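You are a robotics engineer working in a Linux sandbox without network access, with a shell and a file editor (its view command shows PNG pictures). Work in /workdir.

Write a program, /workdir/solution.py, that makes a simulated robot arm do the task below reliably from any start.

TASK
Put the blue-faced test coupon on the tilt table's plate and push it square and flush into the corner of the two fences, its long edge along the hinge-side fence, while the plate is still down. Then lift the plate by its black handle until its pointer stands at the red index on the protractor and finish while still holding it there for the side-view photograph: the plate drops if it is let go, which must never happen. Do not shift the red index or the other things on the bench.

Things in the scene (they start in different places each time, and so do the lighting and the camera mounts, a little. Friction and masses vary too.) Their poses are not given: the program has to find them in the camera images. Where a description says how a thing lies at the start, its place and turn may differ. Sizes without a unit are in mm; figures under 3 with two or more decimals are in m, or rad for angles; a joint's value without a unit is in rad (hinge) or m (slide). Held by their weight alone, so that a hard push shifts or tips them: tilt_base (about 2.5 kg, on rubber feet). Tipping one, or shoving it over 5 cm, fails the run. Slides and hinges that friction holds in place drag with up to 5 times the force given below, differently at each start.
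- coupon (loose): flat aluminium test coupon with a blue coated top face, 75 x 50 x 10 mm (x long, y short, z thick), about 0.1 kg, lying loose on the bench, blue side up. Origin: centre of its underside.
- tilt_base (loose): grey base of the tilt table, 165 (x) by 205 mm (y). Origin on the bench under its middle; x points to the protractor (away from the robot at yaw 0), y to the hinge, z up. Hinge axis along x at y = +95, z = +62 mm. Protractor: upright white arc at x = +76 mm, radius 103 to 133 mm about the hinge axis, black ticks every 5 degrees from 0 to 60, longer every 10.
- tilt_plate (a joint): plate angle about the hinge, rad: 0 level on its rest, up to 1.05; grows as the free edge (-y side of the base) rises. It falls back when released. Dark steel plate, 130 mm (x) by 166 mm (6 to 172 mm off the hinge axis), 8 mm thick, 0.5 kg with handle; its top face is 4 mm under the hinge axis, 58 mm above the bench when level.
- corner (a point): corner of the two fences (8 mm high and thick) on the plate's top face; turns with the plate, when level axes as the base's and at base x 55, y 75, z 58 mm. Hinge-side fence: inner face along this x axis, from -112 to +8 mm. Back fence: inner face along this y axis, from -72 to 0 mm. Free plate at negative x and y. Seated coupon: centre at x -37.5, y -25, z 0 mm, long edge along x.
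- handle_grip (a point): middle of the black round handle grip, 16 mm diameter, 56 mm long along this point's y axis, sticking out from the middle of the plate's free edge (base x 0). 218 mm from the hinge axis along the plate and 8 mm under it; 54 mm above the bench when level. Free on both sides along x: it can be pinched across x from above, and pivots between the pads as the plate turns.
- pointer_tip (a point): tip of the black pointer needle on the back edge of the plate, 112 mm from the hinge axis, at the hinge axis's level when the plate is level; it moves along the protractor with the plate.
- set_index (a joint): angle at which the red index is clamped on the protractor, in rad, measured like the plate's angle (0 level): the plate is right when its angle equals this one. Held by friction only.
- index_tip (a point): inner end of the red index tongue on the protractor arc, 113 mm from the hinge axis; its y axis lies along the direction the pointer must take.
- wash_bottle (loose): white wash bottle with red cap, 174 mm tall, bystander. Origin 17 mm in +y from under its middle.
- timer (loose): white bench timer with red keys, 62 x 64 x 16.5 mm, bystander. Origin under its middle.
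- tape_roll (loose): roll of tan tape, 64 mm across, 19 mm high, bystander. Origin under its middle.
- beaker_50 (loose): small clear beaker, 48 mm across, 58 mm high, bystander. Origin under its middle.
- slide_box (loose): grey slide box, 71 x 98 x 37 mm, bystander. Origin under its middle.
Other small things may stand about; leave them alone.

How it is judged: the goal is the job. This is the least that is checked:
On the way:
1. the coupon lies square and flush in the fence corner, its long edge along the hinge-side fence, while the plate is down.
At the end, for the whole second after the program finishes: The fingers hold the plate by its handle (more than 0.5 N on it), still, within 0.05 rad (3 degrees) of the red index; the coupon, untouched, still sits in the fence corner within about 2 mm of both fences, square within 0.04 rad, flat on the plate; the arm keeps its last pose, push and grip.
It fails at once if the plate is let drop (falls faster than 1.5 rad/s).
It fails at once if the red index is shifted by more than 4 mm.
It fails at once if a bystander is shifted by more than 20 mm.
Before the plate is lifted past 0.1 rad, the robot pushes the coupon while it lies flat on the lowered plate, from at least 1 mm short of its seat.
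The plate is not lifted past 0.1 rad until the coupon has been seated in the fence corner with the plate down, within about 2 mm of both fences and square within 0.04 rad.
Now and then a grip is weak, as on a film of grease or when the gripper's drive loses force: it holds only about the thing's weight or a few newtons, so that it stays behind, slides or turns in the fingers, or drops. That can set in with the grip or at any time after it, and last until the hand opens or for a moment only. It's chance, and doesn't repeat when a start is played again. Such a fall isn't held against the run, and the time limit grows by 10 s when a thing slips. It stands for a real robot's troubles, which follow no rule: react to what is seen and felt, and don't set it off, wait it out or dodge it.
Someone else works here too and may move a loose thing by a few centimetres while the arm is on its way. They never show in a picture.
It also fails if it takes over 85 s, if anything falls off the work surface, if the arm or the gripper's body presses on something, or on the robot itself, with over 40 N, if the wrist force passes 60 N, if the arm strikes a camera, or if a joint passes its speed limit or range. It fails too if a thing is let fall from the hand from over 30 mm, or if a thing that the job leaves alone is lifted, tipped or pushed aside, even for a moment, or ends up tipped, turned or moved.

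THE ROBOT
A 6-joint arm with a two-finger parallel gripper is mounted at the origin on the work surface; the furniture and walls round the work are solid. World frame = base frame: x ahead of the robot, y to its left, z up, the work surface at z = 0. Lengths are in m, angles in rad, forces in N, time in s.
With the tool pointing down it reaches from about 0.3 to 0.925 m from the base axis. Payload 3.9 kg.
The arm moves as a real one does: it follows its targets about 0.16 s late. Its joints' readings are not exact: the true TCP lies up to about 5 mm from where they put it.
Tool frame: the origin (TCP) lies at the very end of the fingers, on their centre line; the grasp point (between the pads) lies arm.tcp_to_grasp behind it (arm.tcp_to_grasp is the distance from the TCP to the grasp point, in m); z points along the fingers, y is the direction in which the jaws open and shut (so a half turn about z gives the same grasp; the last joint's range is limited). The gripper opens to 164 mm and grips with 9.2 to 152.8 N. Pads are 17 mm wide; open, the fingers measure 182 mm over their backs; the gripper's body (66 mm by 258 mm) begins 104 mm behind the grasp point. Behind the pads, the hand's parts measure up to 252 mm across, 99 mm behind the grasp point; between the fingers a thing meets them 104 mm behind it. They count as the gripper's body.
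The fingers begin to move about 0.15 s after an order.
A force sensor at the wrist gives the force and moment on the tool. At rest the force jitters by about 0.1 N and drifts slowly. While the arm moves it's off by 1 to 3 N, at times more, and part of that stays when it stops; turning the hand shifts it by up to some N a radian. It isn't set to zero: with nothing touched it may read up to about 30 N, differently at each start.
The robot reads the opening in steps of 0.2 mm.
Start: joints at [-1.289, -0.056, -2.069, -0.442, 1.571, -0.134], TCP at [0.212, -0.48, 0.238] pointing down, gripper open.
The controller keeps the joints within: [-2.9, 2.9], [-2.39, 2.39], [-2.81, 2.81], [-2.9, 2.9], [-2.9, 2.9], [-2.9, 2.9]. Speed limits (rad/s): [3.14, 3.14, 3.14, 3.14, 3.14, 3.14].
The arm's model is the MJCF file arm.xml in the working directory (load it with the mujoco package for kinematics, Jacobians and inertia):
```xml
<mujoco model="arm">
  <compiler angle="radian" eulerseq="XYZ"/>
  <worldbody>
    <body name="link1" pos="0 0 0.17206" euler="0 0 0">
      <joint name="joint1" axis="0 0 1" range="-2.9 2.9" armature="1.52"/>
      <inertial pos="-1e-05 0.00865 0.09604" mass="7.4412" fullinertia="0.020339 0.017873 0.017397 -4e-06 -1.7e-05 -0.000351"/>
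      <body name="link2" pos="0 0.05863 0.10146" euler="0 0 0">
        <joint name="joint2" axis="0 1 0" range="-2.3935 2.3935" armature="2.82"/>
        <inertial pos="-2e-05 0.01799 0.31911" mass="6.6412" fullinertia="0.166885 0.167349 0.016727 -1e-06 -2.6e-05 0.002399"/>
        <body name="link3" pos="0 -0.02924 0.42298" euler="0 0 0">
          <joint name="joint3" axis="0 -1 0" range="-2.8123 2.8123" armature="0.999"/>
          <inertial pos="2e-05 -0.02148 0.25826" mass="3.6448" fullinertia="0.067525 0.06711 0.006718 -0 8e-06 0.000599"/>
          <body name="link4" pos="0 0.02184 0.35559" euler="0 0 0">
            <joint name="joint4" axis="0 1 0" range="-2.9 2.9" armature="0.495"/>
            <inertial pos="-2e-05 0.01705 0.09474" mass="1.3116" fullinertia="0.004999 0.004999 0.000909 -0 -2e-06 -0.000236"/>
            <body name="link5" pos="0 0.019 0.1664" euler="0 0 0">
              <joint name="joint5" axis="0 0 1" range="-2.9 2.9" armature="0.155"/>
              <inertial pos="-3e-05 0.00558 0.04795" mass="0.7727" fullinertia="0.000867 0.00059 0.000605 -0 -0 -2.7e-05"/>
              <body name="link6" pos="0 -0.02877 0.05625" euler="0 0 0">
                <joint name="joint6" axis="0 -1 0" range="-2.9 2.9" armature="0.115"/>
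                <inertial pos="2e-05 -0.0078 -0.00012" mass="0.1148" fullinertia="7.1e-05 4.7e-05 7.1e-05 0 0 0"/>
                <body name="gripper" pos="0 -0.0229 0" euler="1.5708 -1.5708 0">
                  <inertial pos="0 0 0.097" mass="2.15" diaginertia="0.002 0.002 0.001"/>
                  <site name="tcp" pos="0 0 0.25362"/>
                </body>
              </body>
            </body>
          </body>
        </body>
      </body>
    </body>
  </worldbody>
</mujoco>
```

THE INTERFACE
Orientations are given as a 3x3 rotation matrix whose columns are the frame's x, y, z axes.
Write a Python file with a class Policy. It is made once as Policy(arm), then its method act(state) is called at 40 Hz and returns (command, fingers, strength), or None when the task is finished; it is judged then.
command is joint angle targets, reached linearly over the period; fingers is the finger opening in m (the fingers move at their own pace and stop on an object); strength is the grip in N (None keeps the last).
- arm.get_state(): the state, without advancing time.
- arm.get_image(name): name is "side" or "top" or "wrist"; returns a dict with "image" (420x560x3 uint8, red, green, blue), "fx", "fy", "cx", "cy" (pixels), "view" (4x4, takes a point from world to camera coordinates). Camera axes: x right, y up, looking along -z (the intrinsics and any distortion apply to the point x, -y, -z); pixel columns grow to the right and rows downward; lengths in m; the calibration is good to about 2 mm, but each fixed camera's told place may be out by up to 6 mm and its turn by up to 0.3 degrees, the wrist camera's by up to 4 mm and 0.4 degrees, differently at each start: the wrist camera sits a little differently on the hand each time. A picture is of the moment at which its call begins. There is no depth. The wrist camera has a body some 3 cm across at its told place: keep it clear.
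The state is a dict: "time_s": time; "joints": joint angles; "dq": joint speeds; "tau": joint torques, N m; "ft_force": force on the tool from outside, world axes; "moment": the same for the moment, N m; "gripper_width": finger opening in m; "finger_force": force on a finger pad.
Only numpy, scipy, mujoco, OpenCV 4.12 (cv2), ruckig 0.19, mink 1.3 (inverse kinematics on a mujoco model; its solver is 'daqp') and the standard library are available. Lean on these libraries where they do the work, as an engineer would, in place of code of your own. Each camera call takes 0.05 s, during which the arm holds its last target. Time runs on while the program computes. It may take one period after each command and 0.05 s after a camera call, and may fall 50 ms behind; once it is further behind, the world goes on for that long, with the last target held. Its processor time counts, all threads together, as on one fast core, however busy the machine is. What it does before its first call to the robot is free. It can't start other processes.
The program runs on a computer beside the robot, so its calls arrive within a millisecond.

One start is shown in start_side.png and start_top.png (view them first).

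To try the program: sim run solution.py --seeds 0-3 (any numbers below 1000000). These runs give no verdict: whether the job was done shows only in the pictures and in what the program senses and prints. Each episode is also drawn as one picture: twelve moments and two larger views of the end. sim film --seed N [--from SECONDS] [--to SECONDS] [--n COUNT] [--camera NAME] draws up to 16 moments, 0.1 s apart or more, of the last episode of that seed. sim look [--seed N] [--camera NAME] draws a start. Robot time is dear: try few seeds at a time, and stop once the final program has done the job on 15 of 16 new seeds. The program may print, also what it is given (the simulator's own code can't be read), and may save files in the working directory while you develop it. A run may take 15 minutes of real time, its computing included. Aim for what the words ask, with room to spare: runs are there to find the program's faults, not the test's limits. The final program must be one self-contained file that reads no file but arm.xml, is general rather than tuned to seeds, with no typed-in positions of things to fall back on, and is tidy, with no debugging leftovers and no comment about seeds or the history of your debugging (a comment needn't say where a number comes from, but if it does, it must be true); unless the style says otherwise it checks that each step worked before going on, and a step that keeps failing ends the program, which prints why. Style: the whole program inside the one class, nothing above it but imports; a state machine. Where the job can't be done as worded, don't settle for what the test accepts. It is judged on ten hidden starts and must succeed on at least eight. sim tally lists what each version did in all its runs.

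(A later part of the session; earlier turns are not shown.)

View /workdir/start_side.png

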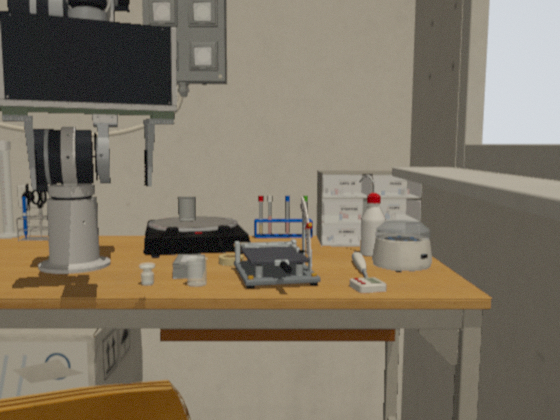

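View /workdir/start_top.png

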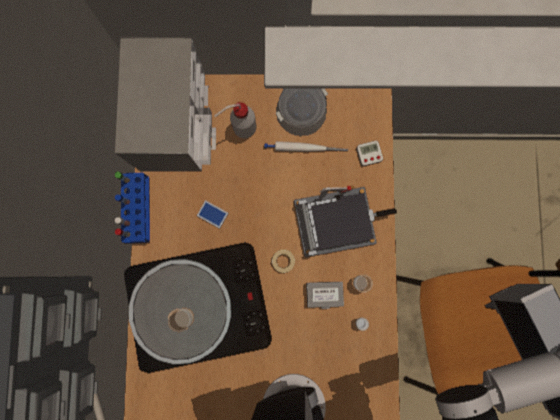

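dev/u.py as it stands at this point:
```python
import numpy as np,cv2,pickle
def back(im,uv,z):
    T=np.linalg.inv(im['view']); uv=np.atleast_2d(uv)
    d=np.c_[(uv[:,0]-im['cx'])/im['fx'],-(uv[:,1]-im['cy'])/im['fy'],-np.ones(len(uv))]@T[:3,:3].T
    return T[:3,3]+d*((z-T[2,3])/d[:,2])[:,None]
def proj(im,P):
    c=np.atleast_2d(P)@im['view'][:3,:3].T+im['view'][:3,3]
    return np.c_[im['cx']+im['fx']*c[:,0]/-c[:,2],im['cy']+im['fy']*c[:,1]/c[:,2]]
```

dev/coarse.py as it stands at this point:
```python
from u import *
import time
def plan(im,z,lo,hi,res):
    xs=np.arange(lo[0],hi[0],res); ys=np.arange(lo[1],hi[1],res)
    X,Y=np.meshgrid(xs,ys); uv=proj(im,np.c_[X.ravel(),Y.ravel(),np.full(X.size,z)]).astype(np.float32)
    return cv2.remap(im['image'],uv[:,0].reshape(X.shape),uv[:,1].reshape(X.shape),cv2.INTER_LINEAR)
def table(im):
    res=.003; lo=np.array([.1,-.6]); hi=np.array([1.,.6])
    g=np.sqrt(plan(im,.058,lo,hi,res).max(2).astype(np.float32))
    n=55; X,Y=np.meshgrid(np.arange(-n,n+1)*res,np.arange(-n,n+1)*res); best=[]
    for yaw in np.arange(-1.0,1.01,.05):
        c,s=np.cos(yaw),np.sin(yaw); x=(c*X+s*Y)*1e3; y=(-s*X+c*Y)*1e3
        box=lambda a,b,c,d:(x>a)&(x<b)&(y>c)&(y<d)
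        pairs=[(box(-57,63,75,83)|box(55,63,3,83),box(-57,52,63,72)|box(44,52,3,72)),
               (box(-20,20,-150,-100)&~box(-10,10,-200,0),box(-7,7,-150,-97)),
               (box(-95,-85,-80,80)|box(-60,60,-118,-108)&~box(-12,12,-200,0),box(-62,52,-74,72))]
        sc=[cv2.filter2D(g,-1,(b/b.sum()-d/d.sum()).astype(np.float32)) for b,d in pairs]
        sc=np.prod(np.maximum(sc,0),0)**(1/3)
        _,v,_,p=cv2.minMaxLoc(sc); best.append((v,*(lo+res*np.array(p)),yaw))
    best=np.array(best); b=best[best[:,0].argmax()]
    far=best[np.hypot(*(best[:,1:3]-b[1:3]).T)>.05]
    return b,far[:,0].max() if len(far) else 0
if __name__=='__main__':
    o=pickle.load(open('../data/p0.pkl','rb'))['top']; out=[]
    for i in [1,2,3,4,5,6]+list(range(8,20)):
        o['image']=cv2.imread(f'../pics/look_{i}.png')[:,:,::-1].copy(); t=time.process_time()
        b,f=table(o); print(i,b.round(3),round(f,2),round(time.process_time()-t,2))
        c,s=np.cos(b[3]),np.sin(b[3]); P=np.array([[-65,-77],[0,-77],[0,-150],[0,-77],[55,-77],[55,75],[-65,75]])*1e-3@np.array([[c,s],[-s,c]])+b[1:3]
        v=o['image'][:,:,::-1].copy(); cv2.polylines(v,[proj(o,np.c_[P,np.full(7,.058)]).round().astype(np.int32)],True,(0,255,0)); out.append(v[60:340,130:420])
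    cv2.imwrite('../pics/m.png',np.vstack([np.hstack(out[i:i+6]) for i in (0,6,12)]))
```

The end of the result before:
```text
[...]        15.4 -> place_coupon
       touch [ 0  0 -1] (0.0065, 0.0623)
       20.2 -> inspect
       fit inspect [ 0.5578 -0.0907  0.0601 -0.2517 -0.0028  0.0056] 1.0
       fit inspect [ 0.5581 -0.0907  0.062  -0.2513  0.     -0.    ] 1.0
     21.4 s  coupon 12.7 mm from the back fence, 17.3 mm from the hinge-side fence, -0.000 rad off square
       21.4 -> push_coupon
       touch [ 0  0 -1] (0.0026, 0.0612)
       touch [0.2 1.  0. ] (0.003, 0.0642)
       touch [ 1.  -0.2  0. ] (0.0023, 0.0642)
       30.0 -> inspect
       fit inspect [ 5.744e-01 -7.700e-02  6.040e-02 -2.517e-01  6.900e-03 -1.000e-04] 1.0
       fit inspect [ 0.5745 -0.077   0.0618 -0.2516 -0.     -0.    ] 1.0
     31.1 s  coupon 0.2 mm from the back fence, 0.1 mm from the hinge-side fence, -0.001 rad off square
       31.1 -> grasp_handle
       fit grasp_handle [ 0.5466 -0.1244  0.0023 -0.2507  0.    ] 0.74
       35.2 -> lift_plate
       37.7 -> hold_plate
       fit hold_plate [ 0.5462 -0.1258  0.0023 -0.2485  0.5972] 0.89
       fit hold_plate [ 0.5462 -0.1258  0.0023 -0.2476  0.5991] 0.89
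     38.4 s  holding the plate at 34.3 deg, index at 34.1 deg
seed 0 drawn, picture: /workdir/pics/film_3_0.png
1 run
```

View /workdir/pics/film_3_0.png

```bash
cd /workdir/dev; cat > show.py <<'E'
from u import *
import sys
np.set_printoptions(precision=4,suppress=True,linewidth=200)
rec,L=pickle.load(open(f'../data/r{sys.argv[1]}.pkl','rb'))
a=[]
for r in rec:
    v=r['image'][:290,:,::-1].copy(); cv2.putText(v,f"{r['state']} {r['t']:.1f}",(5,283),0,.5,(0,255,0)); a.append(v)
while len(a)%3: a.append(a[0]*0)
cv2.imwrite('../pics/m.png',np.vstack([np.hstack(a[i:i+3]) for i in range(0,len(a),3)]))
if len(sys.argv)>2:
    t0,t1,k=map(float,sys.argv[2:5]); M=L[(L[:,0]>t0)&(L[:,0]<t1)][::int(k)]; M[:,9:12]-=M[0,9:12]; M[:,9:12]=M[:,9:12].round(1); M[:,1:4]-=M[:,5:8]; print(M[:,[0,1,2,3,5,6,7,9,10,11,12,13,14,15,16]])
E
python show.py 606769 26 39 5
```

View /workdir/pics/m.png

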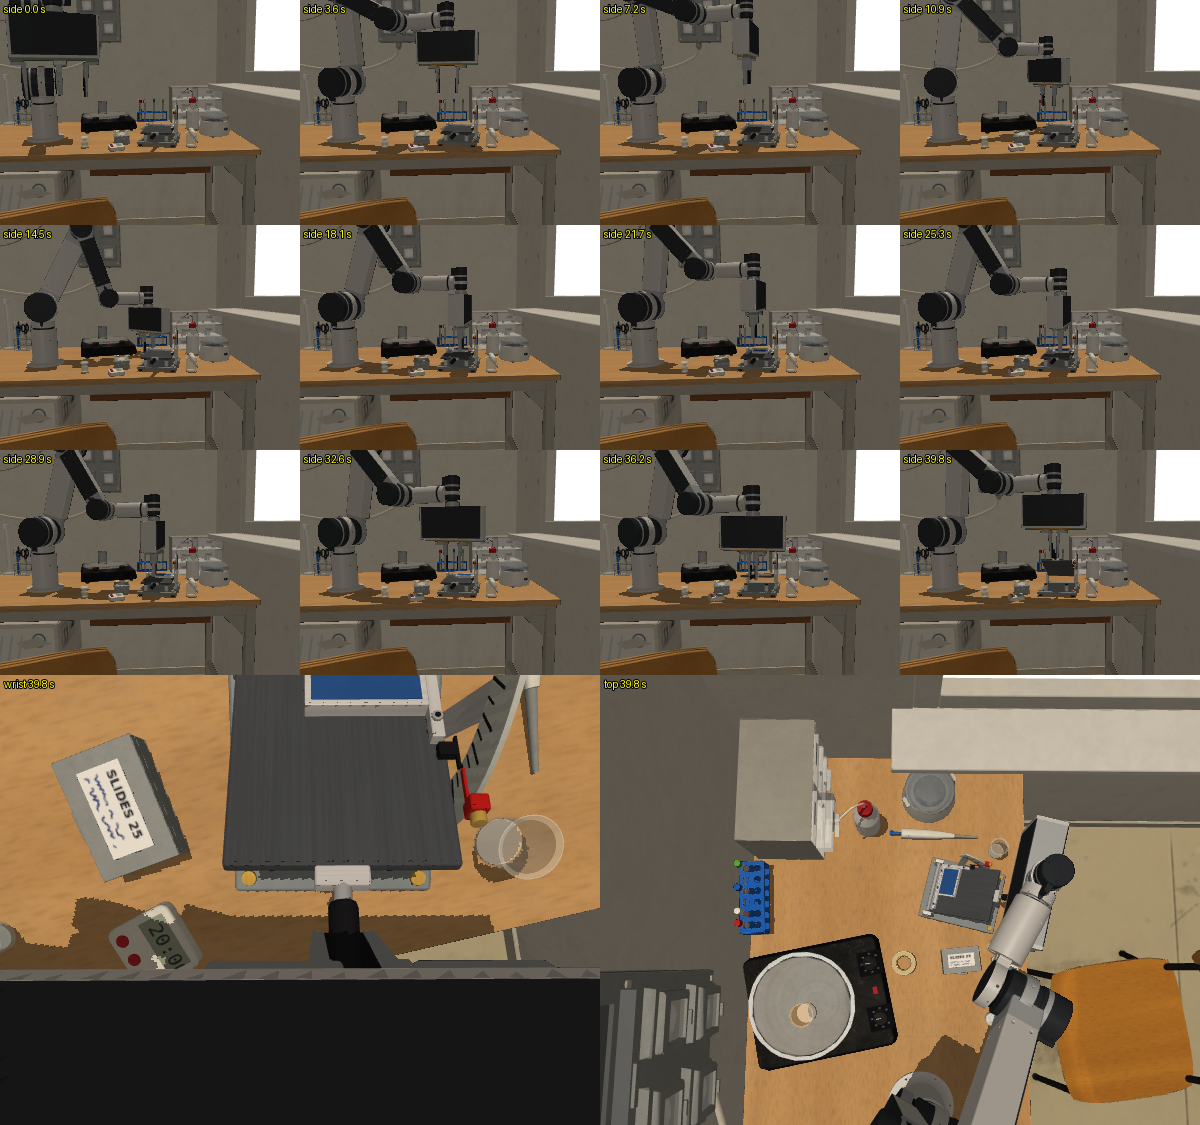

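```text
[[26.025  -0.0001 -0.0003 ...  0.      0.      0.    ]
 [26.15   -0.0006 -0.0021 ...  0.      0.      0.    ]
 [26.275  -0.0009 -0.0029 ...  0.      0.      0.    ]
 ...
 [38.05   -0.0001  0.0001 ...  0.595  -0.0007 -0.0001]
 [38.175  -0.      0.0001 ...  0.595  -0.0007 -0.0001]
 [38.3    -0.      0.0001 ...  0.595  -0.0007 -0.0001]]
```

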